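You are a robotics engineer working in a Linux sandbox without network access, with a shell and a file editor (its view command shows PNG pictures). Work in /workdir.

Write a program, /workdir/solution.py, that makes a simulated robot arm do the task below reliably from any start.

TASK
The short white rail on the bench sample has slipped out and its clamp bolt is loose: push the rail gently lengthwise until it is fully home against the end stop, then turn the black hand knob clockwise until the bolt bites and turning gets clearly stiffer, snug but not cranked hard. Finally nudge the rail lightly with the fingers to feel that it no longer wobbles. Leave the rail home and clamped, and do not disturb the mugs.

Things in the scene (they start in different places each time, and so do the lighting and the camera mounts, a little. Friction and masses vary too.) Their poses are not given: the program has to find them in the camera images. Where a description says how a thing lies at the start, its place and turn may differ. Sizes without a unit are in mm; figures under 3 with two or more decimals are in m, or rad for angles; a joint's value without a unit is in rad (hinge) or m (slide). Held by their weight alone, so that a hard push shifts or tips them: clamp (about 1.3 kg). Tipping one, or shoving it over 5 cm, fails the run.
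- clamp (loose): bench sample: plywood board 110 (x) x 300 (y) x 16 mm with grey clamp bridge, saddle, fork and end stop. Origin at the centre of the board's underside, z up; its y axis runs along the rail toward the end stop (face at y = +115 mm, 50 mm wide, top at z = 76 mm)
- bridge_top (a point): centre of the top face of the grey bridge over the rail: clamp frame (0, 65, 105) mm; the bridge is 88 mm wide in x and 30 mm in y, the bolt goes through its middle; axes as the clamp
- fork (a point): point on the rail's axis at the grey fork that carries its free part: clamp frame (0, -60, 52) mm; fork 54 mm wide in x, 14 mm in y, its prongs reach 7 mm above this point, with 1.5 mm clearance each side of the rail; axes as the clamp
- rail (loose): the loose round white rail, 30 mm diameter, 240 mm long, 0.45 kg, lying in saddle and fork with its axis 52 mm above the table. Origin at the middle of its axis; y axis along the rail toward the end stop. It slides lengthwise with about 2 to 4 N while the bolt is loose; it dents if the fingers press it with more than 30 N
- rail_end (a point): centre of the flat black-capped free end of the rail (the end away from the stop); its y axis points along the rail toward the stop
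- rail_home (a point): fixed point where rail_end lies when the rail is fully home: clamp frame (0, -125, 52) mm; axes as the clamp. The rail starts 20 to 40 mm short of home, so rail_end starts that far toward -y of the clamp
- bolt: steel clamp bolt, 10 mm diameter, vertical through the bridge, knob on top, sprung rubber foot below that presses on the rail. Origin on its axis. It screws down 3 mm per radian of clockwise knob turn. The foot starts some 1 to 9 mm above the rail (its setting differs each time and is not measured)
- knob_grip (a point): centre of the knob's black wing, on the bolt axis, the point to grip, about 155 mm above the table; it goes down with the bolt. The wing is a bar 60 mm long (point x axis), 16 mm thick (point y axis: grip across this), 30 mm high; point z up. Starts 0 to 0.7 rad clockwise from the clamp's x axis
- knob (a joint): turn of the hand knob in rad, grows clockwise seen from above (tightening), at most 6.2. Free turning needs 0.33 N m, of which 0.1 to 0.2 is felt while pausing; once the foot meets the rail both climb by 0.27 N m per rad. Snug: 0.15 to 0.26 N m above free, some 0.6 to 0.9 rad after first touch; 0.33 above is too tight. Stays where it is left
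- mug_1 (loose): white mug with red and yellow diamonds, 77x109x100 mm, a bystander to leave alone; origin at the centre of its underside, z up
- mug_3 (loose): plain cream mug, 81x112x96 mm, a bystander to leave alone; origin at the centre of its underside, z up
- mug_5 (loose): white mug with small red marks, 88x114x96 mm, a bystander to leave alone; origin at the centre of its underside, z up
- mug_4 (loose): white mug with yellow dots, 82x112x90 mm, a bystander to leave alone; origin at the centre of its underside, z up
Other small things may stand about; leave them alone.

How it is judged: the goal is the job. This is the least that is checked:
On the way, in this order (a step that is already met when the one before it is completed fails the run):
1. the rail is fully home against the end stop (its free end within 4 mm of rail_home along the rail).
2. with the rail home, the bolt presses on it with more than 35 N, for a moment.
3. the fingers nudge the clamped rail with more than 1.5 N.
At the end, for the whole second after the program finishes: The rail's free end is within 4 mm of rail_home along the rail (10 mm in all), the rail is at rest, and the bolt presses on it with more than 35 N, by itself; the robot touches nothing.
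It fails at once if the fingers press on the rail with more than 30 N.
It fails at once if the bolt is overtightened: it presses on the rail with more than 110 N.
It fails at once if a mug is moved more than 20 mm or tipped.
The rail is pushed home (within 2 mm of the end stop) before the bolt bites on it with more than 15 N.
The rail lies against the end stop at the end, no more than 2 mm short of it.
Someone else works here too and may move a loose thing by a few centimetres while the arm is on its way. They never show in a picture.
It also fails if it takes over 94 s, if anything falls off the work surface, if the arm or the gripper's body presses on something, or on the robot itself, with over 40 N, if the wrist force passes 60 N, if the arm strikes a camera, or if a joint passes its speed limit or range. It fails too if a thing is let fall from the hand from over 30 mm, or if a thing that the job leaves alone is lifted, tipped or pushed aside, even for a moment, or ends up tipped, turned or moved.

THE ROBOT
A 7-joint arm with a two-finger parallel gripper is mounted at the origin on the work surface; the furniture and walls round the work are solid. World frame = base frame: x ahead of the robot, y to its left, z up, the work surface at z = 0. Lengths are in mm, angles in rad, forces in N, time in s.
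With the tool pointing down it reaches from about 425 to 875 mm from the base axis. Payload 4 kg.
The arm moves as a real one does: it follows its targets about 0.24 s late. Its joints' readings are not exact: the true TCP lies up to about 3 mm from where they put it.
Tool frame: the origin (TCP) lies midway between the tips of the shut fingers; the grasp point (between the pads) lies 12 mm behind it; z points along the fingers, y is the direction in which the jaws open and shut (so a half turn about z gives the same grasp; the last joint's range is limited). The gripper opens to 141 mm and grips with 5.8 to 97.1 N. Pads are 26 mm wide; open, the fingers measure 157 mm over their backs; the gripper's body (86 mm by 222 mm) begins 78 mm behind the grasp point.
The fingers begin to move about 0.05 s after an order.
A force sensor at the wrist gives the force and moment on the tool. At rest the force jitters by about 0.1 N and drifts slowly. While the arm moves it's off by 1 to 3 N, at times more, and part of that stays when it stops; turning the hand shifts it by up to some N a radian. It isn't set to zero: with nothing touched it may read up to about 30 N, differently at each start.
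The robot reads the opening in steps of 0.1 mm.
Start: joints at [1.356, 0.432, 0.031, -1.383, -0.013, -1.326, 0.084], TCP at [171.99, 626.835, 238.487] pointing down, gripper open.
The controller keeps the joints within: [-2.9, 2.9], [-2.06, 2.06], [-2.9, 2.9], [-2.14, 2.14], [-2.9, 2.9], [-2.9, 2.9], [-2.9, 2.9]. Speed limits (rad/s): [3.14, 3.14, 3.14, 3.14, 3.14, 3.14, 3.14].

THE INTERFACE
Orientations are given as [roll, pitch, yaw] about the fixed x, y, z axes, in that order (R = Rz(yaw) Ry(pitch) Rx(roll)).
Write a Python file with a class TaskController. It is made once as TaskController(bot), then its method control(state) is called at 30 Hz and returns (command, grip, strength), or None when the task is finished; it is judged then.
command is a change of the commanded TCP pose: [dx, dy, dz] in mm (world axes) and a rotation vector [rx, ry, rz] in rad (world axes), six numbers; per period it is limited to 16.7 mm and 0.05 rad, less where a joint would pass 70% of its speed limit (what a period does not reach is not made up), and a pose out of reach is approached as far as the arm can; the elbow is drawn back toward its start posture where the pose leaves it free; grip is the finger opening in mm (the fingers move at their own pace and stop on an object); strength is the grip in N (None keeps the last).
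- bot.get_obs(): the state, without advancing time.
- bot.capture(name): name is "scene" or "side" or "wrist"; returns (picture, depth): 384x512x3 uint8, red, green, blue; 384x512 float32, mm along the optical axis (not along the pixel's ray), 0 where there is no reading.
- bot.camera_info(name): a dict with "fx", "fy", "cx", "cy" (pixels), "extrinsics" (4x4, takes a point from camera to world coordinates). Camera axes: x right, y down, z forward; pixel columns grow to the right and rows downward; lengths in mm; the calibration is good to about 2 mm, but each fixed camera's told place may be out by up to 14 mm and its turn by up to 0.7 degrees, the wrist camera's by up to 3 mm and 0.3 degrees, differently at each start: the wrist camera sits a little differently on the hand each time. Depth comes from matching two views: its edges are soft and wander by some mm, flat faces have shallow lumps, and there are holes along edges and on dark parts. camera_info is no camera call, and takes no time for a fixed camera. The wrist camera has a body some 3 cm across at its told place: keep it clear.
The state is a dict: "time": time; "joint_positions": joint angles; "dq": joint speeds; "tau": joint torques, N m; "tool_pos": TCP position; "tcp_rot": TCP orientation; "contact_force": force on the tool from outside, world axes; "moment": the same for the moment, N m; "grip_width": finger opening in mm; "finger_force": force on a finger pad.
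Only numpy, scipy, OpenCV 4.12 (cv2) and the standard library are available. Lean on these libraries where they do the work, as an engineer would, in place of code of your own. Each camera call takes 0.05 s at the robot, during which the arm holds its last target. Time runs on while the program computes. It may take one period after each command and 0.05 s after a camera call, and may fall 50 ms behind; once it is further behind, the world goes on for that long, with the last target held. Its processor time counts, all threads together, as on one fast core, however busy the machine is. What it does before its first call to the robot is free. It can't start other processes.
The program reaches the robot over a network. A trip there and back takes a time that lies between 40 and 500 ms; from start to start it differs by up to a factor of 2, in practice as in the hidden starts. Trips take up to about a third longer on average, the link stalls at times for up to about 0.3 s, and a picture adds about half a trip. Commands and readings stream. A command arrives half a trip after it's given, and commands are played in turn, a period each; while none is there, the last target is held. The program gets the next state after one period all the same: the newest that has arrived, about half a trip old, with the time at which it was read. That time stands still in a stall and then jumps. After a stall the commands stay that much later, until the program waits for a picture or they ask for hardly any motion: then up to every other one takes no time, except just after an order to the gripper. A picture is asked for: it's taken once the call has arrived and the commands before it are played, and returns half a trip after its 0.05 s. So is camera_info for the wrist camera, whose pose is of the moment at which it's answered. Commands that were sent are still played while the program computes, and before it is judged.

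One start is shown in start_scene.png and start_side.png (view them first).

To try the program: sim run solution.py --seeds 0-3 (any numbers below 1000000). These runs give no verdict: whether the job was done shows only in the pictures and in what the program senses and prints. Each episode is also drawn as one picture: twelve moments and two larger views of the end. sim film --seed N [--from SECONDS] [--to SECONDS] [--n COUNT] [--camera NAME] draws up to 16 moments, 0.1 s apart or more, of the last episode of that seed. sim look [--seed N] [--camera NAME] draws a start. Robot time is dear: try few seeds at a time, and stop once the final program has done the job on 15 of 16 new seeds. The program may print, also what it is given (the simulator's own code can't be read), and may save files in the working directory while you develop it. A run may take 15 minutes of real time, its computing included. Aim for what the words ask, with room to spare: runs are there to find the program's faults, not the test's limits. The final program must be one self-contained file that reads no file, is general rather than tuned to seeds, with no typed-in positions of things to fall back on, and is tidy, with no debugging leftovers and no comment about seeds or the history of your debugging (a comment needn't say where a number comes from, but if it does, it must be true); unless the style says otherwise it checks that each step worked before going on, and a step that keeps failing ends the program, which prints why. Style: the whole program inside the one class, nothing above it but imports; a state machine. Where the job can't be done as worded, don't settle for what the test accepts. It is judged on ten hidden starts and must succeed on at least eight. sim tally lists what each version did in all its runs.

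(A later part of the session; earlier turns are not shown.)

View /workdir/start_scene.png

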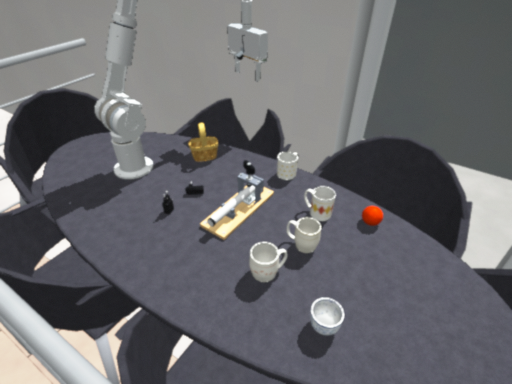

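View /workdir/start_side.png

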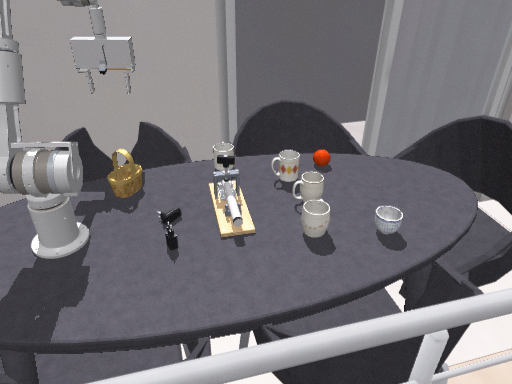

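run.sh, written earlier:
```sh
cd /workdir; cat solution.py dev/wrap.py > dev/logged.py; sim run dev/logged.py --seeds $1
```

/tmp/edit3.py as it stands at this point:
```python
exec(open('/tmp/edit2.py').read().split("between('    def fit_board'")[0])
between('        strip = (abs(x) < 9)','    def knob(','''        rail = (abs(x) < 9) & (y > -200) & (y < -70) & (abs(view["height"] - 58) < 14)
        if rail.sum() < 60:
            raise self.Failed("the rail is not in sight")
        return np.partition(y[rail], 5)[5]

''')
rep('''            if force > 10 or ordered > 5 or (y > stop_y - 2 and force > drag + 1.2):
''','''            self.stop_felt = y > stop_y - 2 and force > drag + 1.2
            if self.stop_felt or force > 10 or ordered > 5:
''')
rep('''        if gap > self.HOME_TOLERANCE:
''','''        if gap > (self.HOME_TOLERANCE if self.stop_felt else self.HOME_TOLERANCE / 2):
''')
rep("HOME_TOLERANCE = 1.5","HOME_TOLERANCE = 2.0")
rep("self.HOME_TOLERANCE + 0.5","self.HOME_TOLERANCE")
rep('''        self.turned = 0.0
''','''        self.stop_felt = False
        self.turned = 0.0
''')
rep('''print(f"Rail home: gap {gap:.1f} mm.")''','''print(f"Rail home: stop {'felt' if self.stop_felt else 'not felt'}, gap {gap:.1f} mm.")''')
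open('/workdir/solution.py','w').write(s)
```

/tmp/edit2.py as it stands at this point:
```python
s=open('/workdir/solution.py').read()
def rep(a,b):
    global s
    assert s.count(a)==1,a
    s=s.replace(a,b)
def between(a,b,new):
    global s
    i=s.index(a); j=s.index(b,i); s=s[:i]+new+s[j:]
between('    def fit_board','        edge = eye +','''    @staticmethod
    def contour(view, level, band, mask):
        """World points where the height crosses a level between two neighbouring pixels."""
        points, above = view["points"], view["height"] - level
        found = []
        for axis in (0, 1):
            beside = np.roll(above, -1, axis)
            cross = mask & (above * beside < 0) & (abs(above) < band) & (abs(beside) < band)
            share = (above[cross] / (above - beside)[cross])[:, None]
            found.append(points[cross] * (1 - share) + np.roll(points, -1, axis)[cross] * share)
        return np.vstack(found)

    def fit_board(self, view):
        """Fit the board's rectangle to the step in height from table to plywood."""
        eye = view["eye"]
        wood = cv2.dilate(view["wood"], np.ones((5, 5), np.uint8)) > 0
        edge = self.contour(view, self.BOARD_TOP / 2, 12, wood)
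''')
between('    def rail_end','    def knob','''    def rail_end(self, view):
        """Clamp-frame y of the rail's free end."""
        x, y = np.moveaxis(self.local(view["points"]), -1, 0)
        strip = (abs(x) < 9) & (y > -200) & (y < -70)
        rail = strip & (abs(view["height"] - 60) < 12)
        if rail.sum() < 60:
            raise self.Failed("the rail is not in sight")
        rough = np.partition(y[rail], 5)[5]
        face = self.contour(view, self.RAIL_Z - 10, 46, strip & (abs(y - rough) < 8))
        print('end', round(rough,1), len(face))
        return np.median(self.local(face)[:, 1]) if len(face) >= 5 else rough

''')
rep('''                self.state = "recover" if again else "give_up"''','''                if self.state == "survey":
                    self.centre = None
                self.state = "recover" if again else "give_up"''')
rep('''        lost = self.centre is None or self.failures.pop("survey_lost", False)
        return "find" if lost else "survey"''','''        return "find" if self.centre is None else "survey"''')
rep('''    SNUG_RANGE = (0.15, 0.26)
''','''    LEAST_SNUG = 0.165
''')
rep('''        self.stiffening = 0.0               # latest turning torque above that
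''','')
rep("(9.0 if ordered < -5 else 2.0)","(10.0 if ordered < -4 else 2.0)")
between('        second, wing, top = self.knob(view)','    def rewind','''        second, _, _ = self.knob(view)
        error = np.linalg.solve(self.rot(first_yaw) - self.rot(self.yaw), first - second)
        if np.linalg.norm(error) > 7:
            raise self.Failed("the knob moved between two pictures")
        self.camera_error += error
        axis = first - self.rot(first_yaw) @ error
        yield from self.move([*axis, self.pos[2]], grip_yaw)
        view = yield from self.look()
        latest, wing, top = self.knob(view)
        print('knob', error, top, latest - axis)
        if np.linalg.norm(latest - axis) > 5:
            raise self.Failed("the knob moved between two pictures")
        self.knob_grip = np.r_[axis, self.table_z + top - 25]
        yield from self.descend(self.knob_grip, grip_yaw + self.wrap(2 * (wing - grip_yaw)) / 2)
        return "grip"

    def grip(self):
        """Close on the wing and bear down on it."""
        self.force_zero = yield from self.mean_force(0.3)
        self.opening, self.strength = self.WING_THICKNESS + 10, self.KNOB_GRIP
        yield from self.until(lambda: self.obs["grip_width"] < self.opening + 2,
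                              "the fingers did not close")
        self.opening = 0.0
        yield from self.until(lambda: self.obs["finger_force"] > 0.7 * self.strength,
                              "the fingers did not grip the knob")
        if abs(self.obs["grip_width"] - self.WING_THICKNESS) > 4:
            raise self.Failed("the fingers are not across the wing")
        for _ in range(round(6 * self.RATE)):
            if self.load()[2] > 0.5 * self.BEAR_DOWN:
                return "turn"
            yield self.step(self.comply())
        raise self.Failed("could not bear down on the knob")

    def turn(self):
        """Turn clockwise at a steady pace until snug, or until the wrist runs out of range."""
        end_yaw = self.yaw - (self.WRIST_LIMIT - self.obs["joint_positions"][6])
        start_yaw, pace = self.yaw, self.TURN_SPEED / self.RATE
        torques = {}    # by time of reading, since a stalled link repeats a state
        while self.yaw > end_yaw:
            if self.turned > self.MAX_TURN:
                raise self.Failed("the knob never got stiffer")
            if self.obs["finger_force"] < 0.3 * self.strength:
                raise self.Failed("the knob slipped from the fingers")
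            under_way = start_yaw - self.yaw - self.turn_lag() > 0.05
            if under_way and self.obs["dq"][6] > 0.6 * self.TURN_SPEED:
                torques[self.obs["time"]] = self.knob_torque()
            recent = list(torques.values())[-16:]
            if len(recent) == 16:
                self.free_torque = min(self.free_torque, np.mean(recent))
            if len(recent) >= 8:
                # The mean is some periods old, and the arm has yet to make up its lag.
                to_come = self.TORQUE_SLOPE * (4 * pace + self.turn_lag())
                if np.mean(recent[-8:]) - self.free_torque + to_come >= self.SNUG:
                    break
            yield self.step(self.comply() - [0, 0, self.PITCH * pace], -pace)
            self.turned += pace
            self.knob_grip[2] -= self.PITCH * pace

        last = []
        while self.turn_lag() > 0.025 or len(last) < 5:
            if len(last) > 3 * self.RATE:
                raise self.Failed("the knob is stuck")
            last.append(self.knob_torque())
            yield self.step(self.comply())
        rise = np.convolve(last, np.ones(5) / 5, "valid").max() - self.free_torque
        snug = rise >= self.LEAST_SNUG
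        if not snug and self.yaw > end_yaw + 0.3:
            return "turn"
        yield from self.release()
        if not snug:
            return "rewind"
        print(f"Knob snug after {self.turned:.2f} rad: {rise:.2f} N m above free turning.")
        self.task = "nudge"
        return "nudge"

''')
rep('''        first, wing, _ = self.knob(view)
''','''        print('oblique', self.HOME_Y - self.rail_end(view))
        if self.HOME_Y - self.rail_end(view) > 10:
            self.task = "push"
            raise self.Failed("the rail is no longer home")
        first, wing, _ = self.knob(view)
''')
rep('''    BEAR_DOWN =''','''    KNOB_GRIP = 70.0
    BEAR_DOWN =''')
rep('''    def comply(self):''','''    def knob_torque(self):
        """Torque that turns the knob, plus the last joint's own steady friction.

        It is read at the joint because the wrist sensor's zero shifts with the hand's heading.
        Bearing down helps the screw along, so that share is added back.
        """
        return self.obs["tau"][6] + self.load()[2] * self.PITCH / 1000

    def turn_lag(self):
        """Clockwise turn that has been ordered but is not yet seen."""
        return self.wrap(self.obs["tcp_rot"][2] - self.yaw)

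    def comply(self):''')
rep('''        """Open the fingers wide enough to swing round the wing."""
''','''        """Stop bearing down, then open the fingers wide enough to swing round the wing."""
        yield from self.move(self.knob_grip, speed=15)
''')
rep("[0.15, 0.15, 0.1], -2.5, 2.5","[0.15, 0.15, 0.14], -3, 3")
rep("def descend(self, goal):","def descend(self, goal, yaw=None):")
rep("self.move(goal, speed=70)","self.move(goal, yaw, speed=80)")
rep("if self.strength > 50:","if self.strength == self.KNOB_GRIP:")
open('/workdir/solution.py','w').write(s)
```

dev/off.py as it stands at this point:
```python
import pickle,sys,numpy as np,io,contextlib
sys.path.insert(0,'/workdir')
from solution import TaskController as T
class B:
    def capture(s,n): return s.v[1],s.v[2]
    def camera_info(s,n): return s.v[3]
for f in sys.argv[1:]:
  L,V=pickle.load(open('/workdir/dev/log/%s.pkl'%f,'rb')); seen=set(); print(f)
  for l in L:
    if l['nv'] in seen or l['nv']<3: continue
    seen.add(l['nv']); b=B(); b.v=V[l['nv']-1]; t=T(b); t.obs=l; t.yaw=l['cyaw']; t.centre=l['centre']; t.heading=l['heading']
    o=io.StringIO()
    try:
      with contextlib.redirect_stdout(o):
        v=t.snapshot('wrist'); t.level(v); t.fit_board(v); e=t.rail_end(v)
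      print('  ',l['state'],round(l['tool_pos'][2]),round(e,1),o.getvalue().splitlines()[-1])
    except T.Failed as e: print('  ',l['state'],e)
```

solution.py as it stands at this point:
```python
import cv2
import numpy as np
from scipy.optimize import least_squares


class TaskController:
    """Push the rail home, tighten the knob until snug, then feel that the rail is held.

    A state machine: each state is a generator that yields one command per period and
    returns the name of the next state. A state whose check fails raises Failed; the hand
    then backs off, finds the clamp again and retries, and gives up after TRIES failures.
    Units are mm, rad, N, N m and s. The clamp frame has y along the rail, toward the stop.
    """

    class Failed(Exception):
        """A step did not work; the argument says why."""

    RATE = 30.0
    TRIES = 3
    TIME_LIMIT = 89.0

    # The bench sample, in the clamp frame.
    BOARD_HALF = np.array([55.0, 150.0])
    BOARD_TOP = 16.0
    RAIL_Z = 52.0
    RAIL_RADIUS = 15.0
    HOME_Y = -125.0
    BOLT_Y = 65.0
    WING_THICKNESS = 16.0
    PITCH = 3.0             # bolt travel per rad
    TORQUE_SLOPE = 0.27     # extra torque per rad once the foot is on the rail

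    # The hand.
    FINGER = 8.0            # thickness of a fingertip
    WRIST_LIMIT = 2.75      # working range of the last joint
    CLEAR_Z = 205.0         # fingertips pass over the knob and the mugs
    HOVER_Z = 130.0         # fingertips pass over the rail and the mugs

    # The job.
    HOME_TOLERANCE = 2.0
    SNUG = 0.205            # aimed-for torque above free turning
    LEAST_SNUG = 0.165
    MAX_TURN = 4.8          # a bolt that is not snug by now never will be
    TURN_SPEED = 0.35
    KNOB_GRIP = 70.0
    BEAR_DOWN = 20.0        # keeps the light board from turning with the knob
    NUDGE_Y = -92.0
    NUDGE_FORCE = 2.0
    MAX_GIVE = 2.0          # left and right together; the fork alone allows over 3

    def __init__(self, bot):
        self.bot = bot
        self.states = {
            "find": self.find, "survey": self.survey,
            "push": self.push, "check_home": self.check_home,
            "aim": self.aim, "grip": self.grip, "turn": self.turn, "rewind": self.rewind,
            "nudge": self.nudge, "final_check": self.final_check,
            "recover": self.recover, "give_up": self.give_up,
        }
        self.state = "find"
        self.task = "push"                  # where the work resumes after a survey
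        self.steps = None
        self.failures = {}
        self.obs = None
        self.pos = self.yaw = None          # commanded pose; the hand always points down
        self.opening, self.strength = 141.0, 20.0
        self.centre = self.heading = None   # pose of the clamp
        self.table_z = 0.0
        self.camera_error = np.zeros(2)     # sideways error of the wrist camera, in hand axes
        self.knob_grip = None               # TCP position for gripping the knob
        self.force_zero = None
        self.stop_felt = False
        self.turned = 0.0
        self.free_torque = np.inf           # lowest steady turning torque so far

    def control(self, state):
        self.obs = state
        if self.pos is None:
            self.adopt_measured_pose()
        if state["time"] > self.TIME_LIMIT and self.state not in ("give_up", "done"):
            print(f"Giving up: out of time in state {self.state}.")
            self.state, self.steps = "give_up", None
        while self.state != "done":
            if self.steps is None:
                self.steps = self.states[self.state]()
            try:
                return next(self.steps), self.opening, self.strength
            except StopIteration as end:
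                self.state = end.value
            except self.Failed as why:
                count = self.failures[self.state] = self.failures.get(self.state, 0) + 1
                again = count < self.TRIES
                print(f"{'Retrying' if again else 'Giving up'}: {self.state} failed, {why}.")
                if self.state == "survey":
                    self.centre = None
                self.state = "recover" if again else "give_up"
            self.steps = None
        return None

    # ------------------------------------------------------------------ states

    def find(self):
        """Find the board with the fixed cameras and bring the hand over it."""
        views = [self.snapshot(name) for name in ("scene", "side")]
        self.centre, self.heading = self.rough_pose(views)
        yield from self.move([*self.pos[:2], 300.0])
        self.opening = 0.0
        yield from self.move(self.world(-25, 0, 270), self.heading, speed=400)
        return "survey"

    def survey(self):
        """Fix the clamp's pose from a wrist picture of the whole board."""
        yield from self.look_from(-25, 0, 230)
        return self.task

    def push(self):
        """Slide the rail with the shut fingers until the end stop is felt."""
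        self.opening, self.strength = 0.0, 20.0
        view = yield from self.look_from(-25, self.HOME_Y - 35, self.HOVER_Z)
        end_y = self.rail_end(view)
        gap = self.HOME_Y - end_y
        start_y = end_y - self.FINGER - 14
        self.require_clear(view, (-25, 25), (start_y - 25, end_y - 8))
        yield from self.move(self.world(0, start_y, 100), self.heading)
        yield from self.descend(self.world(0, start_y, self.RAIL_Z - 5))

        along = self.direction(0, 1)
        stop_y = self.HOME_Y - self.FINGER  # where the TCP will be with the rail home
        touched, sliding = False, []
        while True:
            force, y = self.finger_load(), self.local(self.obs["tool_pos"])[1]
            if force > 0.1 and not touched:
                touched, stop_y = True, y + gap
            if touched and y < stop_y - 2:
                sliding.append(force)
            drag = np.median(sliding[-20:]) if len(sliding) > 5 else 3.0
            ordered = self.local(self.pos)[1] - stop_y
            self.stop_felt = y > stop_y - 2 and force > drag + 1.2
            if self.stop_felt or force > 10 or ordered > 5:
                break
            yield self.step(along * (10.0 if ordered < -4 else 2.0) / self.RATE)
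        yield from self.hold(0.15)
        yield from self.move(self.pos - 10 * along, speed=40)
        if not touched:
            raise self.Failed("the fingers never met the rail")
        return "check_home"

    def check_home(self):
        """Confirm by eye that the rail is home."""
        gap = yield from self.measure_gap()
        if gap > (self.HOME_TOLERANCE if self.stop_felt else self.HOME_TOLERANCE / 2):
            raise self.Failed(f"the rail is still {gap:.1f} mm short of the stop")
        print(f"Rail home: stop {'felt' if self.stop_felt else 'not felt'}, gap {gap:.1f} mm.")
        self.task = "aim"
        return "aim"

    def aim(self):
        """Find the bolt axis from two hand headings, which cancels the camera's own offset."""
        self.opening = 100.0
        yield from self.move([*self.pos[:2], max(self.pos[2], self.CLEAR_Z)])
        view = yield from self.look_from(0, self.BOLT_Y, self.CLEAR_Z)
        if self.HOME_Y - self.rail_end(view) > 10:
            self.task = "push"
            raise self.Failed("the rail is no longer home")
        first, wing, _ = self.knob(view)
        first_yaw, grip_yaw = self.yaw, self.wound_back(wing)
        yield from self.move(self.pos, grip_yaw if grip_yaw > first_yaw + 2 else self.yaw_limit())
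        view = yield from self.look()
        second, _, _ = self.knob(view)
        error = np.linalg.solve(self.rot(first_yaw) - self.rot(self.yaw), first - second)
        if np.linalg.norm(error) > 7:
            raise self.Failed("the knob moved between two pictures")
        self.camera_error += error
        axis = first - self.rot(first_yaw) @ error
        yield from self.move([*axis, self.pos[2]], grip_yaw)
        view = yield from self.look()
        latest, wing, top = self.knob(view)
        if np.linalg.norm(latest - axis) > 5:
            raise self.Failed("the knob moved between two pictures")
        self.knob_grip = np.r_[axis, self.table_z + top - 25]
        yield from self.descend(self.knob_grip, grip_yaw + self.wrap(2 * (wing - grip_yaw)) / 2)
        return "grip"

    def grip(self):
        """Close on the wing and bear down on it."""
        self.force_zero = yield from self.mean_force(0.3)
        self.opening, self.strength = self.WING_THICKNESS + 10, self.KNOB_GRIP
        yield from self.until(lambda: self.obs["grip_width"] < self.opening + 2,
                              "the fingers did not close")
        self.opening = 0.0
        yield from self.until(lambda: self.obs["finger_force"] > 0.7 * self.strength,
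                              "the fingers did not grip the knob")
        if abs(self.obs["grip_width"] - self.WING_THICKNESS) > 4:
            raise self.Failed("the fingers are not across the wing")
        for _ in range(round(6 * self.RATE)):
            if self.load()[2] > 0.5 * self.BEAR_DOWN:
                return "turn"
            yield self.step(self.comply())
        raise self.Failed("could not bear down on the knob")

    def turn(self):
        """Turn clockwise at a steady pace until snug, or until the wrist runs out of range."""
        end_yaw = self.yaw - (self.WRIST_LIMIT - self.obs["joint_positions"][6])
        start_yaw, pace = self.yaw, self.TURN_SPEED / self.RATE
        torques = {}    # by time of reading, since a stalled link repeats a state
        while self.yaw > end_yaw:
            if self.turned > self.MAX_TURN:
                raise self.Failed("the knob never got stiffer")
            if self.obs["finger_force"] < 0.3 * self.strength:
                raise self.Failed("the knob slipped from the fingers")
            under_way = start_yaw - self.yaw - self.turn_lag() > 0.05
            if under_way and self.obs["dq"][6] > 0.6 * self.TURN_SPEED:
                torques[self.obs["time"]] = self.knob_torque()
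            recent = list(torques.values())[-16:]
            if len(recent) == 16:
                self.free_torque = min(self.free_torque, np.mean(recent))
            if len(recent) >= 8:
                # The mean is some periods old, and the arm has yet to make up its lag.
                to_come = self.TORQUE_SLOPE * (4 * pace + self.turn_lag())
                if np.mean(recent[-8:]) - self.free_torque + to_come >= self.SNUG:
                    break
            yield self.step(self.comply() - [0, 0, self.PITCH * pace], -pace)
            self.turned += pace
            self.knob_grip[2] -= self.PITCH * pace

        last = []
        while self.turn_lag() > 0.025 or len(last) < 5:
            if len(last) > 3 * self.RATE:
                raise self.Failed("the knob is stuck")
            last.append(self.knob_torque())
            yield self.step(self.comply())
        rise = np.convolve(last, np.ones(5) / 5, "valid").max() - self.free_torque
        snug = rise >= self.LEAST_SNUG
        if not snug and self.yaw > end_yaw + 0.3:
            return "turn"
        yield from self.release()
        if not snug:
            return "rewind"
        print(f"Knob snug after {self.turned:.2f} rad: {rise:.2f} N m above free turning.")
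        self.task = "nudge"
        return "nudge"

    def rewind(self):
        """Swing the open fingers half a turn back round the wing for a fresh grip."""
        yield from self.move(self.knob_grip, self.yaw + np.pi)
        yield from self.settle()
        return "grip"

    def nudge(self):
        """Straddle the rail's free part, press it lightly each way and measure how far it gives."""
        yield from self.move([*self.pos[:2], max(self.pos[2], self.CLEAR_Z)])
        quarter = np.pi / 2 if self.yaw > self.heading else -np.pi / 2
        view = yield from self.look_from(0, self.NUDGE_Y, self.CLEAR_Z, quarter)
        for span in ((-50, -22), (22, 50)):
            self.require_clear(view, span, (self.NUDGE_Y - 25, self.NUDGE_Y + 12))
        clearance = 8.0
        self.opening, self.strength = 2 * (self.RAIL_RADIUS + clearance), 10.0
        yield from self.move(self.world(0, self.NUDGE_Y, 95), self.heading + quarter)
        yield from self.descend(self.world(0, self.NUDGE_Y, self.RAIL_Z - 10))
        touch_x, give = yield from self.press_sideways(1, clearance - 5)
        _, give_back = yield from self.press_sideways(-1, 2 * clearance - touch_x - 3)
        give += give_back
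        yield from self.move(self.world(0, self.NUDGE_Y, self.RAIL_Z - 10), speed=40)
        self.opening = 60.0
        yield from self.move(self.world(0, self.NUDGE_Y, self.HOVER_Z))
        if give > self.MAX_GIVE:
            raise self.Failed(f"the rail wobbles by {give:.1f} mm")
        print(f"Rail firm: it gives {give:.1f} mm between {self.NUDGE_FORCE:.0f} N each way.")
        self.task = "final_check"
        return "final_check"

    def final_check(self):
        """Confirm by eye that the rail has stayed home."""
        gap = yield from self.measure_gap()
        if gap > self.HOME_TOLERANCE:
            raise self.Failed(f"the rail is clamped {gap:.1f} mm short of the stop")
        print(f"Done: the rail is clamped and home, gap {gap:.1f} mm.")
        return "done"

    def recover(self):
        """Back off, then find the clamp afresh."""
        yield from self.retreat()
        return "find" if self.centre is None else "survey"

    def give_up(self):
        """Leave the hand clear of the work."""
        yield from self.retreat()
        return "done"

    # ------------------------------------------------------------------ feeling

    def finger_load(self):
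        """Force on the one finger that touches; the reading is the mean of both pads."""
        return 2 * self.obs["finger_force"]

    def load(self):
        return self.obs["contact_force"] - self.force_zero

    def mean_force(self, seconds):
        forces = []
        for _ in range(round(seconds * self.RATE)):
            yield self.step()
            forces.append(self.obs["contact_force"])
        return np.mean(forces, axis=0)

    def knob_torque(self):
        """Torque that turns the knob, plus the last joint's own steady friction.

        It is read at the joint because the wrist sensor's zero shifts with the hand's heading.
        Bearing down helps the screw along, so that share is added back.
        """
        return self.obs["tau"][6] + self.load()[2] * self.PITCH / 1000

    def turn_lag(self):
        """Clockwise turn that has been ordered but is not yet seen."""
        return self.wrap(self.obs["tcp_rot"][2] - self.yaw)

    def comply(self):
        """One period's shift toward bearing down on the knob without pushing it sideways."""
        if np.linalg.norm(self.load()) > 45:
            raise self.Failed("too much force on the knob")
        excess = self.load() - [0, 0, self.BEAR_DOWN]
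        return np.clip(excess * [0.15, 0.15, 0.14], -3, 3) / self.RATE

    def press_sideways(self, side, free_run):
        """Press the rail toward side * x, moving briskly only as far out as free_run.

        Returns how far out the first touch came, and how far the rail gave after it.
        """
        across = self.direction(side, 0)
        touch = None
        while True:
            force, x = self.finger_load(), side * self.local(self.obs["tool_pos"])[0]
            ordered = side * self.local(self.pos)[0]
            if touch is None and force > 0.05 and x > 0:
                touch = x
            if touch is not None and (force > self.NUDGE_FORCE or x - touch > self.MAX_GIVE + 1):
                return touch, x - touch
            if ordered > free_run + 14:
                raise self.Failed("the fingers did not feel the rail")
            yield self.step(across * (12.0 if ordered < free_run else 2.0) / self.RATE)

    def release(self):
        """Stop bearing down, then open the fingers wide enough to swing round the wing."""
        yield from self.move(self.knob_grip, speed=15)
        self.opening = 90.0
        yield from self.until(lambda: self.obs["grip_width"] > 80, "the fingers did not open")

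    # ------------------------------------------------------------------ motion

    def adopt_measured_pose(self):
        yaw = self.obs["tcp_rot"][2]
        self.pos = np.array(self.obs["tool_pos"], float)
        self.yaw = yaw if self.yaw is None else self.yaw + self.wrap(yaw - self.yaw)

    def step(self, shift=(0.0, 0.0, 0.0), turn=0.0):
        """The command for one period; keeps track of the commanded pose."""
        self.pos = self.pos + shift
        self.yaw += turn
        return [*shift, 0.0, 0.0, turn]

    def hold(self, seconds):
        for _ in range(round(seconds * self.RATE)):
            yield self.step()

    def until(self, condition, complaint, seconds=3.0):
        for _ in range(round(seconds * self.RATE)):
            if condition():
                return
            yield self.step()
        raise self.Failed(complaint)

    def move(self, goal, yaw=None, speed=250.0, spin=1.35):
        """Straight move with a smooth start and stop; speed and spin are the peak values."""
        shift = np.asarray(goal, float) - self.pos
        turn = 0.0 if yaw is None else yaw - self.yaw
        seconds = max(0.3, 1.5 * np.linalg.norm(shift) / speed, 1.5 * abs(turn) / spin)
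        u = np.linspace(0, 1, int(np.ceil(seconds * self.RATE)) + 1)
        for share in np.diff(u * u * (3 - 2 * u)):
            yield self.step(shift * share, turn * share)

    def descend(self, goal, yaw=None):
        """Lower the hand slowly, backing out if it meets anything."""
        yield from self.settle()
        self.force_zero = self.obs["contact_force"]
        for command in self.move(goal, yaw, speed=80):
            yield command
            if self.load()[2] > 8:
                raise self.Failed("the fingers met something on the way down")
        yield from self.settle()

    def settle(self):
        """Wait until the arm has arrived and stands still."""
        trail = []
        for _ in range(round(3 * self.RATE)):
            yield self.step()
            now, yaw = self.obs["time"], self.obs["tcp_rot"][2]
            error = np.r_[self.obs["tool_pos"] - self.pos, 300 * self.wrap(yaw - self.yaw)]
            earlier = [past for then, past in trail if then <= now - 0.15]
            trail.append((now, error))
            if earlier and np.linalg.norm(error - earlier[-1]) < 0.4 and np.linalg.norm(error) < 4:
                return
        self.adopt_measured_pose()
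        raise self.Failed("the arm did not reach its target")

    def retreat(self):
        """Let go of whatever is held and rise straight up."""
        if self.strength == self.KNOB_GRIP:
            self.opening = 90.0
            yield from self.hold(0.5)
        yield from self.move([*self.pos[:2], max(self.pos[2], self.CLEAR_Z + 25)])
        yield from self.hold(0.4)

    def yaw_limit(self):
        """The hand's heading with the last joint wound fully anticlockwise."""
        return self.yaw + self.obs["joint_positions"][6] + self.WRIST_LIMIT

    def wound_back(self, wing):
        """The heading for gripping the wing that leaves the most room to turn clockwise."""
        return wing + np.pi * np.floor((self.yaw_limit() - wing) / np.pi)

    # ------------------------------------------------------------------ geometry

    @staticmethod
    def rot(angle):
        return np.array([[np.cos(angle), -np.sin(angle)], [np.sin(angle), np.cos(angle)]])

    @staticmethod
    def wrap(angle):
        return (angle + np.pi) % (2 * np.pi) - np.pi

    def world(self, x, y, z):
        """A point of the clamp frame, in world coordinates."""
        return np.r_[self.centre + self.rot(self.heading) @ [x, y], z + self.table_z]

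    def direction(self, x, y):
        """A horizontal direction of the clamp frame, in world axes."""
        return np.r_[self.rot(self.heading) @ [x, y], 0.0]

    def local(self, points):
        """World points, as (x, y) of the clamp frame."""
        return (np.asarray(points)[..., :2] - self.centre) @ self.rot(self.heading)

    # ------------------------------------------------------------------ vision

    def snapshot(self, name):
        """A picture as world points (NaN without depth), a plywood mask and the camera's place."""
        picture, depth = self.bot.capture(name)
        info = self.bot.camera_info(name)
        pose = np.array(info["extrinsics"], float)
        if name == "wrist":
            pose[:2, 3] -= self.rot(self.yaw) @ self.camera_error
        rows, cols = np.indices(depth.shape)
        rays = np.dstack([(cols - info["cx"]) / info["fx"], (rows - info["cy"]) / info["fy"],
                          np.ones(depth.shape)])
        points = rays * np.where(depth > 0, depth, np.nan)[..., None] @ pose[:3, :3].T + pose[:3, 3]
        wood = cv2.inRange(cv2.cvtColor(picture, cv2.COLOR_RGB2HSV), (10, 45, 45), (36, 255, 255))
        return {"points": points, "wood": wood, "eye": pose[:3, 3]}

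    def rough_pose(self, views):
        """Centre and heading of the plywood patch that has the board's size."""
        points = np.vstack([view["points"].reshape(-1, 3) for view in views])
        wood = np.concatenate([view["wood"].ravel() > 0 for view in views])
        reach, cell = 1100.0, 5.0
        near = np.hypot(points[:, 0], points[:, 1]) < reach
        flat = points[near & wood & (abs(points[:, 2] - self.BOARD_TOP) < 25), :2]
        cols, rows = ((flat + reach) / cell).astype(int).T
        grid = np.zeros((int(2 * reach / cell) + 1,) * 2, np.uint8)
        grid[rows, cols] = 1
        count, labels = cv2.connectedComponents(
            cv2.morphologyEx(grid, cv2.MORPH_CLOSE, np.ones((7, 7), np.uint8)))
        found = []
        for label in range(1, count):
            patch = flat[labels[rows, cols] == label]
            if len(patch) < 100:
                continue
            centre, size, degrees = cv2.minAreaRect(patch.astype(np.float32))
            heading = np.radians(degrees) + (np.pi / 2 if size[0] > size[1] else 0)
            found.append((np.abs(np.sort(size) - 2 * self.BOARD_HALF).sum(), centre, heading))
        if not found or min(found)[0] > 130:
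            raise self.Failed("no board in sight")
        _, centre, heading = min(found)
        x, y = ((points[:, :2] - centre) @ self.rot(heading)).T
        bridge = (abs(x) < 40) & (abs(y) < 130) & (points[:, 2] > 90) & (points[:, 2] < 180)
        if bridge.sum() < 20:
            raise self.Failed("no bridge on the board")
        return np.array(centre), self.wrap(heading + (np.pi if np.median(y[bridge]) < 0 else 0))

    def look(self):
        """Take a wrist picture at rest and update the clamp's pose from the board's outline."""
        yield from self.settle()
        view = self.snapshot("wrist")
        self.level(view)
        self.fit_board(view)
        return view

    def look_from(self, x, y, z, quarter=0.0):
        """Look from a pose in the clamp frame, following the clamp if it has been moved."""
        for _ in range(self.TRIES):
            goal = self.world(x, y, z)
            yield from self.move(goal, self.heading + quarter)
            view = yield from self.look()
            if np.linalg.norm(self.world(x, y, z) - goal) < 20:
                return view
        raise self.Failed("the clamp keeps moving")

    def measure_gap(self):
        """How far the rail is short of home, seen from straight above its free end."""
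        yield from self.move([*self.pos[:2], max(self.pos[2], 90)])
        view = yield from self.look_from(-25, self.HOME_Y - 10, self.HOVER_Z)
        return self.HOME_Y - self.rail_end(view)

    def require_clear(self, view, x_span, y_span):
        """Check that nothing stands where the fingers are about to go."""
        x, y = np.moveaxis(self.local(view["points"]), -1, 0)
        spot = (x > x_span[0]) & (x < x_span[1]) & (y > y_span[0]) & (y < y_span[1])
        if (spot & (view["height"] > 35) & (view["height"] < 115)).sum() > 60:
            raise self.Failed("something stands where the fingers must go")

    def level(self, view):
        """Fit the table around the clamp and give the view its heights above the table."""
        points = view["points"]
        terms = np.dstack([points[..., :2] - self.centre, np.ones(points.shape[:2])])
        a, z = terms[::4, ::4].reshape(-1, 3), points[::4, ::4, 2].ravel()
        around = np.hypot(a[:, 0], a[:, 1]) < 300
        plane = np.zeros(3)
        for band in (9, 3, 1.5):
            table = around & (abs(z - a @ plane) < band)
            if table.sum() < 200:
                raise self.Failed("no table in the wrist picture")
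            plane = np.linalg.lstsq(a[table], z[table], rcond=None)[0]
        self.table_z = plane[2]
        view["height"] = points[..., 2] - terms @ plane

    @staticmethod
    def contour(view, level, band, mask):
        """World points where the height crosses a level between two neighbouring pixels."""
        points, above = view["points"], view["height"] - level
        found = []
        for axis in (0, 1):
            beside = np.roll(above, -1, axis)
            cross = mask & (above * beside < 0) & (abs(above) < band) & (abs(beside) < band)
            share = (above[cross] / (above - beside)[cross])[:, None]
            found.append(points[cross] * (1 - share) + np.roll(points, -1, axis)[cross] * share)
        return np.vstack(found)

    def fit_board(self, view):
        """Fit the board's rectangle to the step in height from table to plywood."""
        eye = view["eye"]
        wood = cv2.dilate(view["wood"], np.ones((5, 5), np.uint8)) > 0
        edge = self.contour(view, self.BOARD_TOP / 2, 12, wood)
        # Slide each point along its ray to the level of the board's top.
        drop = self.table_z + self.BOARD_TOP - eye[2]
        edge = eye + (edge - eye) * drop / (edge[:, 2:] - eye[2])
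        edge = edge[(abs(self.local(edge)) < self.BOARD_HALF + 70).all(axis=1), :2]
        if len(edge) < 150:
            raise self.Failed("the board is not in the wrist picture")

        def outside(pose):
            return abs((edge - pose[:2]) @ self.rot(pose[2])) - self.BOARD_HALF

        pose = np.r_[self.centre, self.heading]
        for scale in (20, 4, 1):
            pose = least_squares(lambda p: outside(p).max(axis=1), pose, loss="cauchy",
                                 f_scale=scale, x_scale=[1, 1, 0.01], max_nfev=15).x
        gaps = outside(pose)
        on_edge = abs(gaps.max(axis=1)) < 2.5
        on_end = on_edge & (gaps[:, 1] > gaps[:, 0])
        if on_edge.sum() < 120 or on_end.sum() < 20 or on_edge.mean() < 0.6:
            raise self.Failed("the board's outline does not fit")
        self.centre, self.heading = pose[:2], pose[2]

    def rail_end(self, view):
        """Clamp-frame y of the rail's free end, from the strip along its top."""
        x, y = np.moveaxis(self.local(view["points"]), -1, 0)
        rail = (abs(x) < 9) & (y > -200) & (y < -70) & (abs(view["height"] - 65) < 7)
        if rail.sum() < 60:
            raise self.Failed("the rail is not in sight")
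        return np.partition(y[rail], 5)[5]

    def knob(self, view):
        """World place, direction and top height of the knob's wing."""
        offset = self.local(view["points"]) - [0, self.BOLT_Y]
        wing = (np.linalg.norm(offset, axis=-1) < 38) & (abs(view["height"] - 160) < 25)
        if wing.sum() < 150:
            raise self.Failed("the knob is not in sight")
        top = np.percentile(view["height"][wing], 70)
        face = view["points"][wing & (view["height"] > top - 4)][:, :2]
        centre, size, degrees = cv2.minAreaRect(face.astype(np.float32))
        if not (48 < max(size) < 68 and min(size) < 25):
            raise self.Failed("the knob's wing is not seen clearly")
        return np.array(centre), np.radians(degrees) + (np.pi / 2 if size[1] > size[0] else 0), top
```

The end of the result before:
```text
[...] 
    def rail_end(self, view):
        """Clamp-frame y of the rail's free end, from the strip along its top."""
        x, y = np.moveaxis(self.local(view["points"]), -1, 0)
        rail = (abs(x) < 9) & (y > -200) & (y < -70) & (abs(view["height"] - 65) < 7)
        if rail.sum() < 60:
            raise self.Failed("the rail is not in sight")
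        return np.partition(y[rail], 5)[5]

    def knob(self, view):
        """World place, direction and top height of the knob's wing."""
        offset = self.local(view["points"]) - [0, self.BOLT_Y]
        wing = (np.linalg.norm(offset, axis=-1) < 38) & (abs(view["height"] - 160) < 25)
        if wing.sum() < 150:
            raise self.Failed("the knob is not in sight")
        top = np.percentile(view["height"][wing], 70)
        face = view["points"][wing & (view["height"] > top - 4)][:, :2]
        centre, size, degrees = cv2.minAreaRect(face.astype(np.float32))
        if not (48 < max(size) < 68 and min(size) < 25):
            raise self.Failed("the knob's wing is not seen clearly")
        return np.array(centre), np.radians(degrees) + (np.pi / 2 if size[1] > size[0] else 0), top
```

```bash
cd /workdir; cat > /tmp/edit5.py <<'E'
exec(open('/tmp/edit2.py').read().split("between('    def fit_board'")[0])
rep("        touched, sliding = False, []\n","        touched, free_y, sliding = False, start_y, []\n")
rep('''                touched, stop_y = True, y + gap
            if touched and y < stop_y - 2:
''','''                touched, stop_y = True, (free_y + y) / 2 + gap
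            if not touched:
                free_y = y
            elif y < stop_y - 2:
''')
open('/workdir/solution.py','w').write(s)
E
python3 /tmp/edit5.py; cat > dev/off3.py <<'E'
import pickle,sys,numpy as np,collections
sys.path.insert(0,'/workdir')
from solution import TaskController as T
class B:
    def capture(s,n): return s.v[1],s.v[2]
    def camera_info(s,n): return s.v[3]
r=np.random.default_rng(0); C=collections.Counter()
for f in sys.argv[1:]:
  L,V=pickle.load(open('/workdir/dev/log/%s.pkl'%f,'rb')); seen=set()
  for l in L:
    if l['nv'] in seen or l['nv']<3: continue
    seen.add(l['nv']); b=B(); b.v=V[l['nv']-1]; t=T(b); t.obs=l; t.yaw=l['cyaw']; v=t.snapshot('wrist')
    for k in range(8):
      a=r.uniform(0,7); t.centre=l['centre']+r.uniform(20,55)*np.array([np.cos(a),np.sin(a)]); t.heading=l['heading']+r.uniform(-.25,.25)
      try: t.level(v); t.fit_board(v); C[l['state'],'ok' if np.linalg.norm(t.centre-l['centre'])<5 else 'WRONG']+=1
      except T.Failed: C[l['state'],'refused']+=1
print(sorted(C.items()))
E
python3 dev/off3.py 621313 149351 101607 553576 554608; sh dev/run.sh 7-10
```

```text
[(('aim', 'ok'), 156), (('aim', 'refused'), 4), (('done', 'ok'), 38), (('done', 'refused'), 2), (('nudge', 'ok'), 55), (('nudge', 'refused'), 1), (('push', 'ok'), 77), (('push', 'refused'), 3), (('survey', 'ok'), 8)]
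seed 7: ran (60.41 s, 0.41 s of it while the program computed)
  peaks (forces smoothed over 0.04 s; joint_speed as a share of its limit): {'wrist_N': 31.58, 'joint_speed': 0.46}
  printed:
    Rail home: stop felt, gap -0.5 mm.
    Knob snug after 2.38 rad: 0.20 N m above free turning.
    Rail firm: it gives 0.3 mm between 2 N each way.
    Done: the rail is clamped and home, gap -1.3 mm.
    rough->fine 12.2 clamp moved 2.3 turned -0.011 at [491. -77.] -0.23
    peak push/nudge N [3.2, 3.4] maxq [1.35 0.43 0.54 2.   0.12 1.44 2.31] rewind False
    /workdir/dev/log/166359.pkl
seed 8: ran (74.71 s, 0.75 s of it while the program computed)
  peaks (forces smoothed over 0.04 s; joint_speed as a share of its limit): {'wrist_N': 24.83, 'joint_speed': 0.47}
  printed:
    Rail home: stop felt, gap -1.4 mm.
    Knob snug after 2.92 rad: 0.20 N m above free turning.
    Rail firm: it gives 0.3 mm between 2 N each way.
    Done: the rail is clamped and home, gap -1.4 mm.
    rough->fine 7.7 clamp moved 2.4 turned -0.015 at [443.   9.] 0.21
    peak push/nudge N [3.3, 3.0] maxq [1.35 0.43 0.51 2.06 0.13 1.44 2.75] rewind True
    /workdir/dev/log/180215.pkl
seed 9: ran (77.23 s, 0.68 s of it while the program computed)
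  peaks (forces smoothed over 0.04 s; joint_speed as a share of its limit): {'wrist_N': 31.1, 'joint_speed': 0.48}
  printed:
    Rail home: stop felt, gap -1.0 mm.
    Knob snug after 3.00 rad: 0.21 N m above free turning.
    Rail firm: it gives 0.3 mm between 2 N each way.
    Done: the rail is clamped and home, gap -0.9 mm.
    rough->fine 20.8 clamp moved 3.7 turned -0.007 at [563.  43.] 0.21
    peak push/nudge N [3.2, 3.4] maxq [1.35 0.55 0.39 1.8  0.14 1.44 2.7 ] rewind True
    /workdir/dev/log/706371.pkl
seed 10: ran (59.38 s, 0.69 s of it while the program computed)
  peaks (forces smoothed over 0.04 s; joint_speed as a share of its limit): {'wrist_N': 31.15, 'joint_speed': 0.42}
  printed:
    Rail home: stop felt, gap -0.8 mm.
    Knob snug after 1.67 rad: 0.20 N m above free turning.
    Rail firm: it gives 0.3 mm between 2 N each way.
    Done: the rail is clamped and home, gap -0.6 mm.
    rough->fine 13.8 clamp moved 1.0 turned -0.01 at [ 518. -119.] -0.29
    peak push/nudge N [3.1, 3.0] maxq [1.35 0.47 0.53 1.92 0.13 1.45 2.59] rewind False
    /workdir/dev/log/27664.pkl
seed 7 drawn, picture: /workdir/pics/film_19_7.png
seed 8 drawn, picture: /workdir/pics/film_19_8.png
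seed 9 drawn, picture: /workdir/pics/film_19_9.png
seed 10 drawn, picture: /workdir/pics/film_19_10.png
4 run
```

```bash
cd /workdir/dev; python3 - <<'E'
import pickle,glob,numpy as np
from scipy.optimize import least_squares
P=[]
for f in glob.glob('log/*.pkl'):
    L,V=pickle.load(open(f,'rb'))
    P+=[(np.hypot(*l['tool_pos'][:2]),l['tool_pos'][2],l['joint_positions'][3]) for l in L[::10]]
    l=min(L,key=lambda l:l['joint_positions'][3]); print(f,l['state'],np.round(l['tool_pos']),round(np.hypot(*l['tool_pos'][:2])),round(l['joint_positions'][3],2),np.round(L[-1]['centre']),round(L[-1]['heading'],2))
r,z,q=np.array(P).T
s=least_squares(lambda p:np.hypot(r,z-p[0])-np.sqrt(p[1]**2+p[2]**2*np.cos(q+p[3])),[0,700,700,0]);p=s.x;print(p,s.fun.std())
d=np.sqrt(p[1]**2+p[2]**2*np.cos(-2.14+p[3]))
for zz in(42,100,130,205,230,270):print(zz,np.sqrt(d*d-(zz-p[0])**2))
E
cd ..; for s in 11 12 13 14 15 16 17 18 19 20 21 22; do sim look --seed $s --camera side >/dev/null; done; ls pics | grep look; python3 -c "
import cv2,numpy as np,glob
ims=[cv2.imread(glob.glob('pics/look_%d*.png'%i)[0])[90:300,:400] for i in range(11,23)]
cv2.imwrite('dev/m.png',np.vstack([np.hstack(ims[i:i+3]) for i in (0,3,6,9)]))"
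```

View /workdir/dev/m.png

```text
log/553576.pkl nudge [ 485. -131.   43.] 503 -1.97 [502. -40.] -0.11
log/852390.pkl tighten [427. 143. 144.] 451 -2.0 [450.  79.] 0.36
log/219726.pkl nudge [476. -13.  41.] 476 -2.01 [450.  75.] 0.35
log/101607.pkl nudge [420. -58.  38.] 424 -2.11 [444.  31.] -0.19
log/166359.pkl nudge [ 463. -165.   41.] 492 -2.0 [491. -77.] -0.23
log/706371.pkl rewind [553. 106. 137.] 563 -1.8 [563.  43.] 0.21
log/613568.pkl push [516. -98.  44.] 525 -1.91 [570.  57.] -0.34
log/149351.pkl nudge [ 556. -142.   38.] 574 -1.8 [594. -57.] -0.34
log/554608.pkl nudge [ 564. -104.   43.] 574 -1.8 [605. -22.] -0.39
log/180215.pkl nudge [456. -83.  41.] 463 -2.06 [443.   9.] 0.21
log/27664.pkl nudge [ 485. -206.   38.] 527 -1.92 [ 518. -119.] -0.29
log/621313.pkl nudge [551. -22.  41.] 551 -1.86 [552.  71.] 0.06
log/354810.pkl nudge [475. -13.  41.] 476 -2.01 [450.  75.] 0.34
log/66240.pkl nudge [ 550. -100.   42.] 559 -1.84 [605. -17.] -0.53
log/345889.pkl nudge [549. -20.  41.] 550 -1.86 [554.  70.] 0.06
log/759946.pkl nudge [ 564. -104.   42.] 574 -1.8 [606. -22.] -0.39
[-1.32694423e+02  6.51233051e+02  6.94809787e+02  9.20998265e-02] 7.896511161918592
42 414.6065839372687
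100 385.0585233485976
130 365.2511478934847
205 297.2864571802297
230 266.2132913370918
270 200.6339020787239
look_1.png
look_10.png
look_11.png
look_12.png
look_13.png
look_14.png
look_15.png
look_16.png
look_17.png
look_18.png
look_2.png
look_3.png
look_4.png
look_5.png
look_6.png
look_7.png
look_8.png
look_9.png
Traceback (most recent call last):
  File "<string>", line 3, in <module>
    ims=[cv2.imread(glob.glob('pics/look_%d*.png'%i)[0])[90:300,:400] for i in range(11,23)]
                    ~~~~~~~~~~~~~~~~~~~~~~~~~~~~~~~~^^^
IndexError: list index out of range
```

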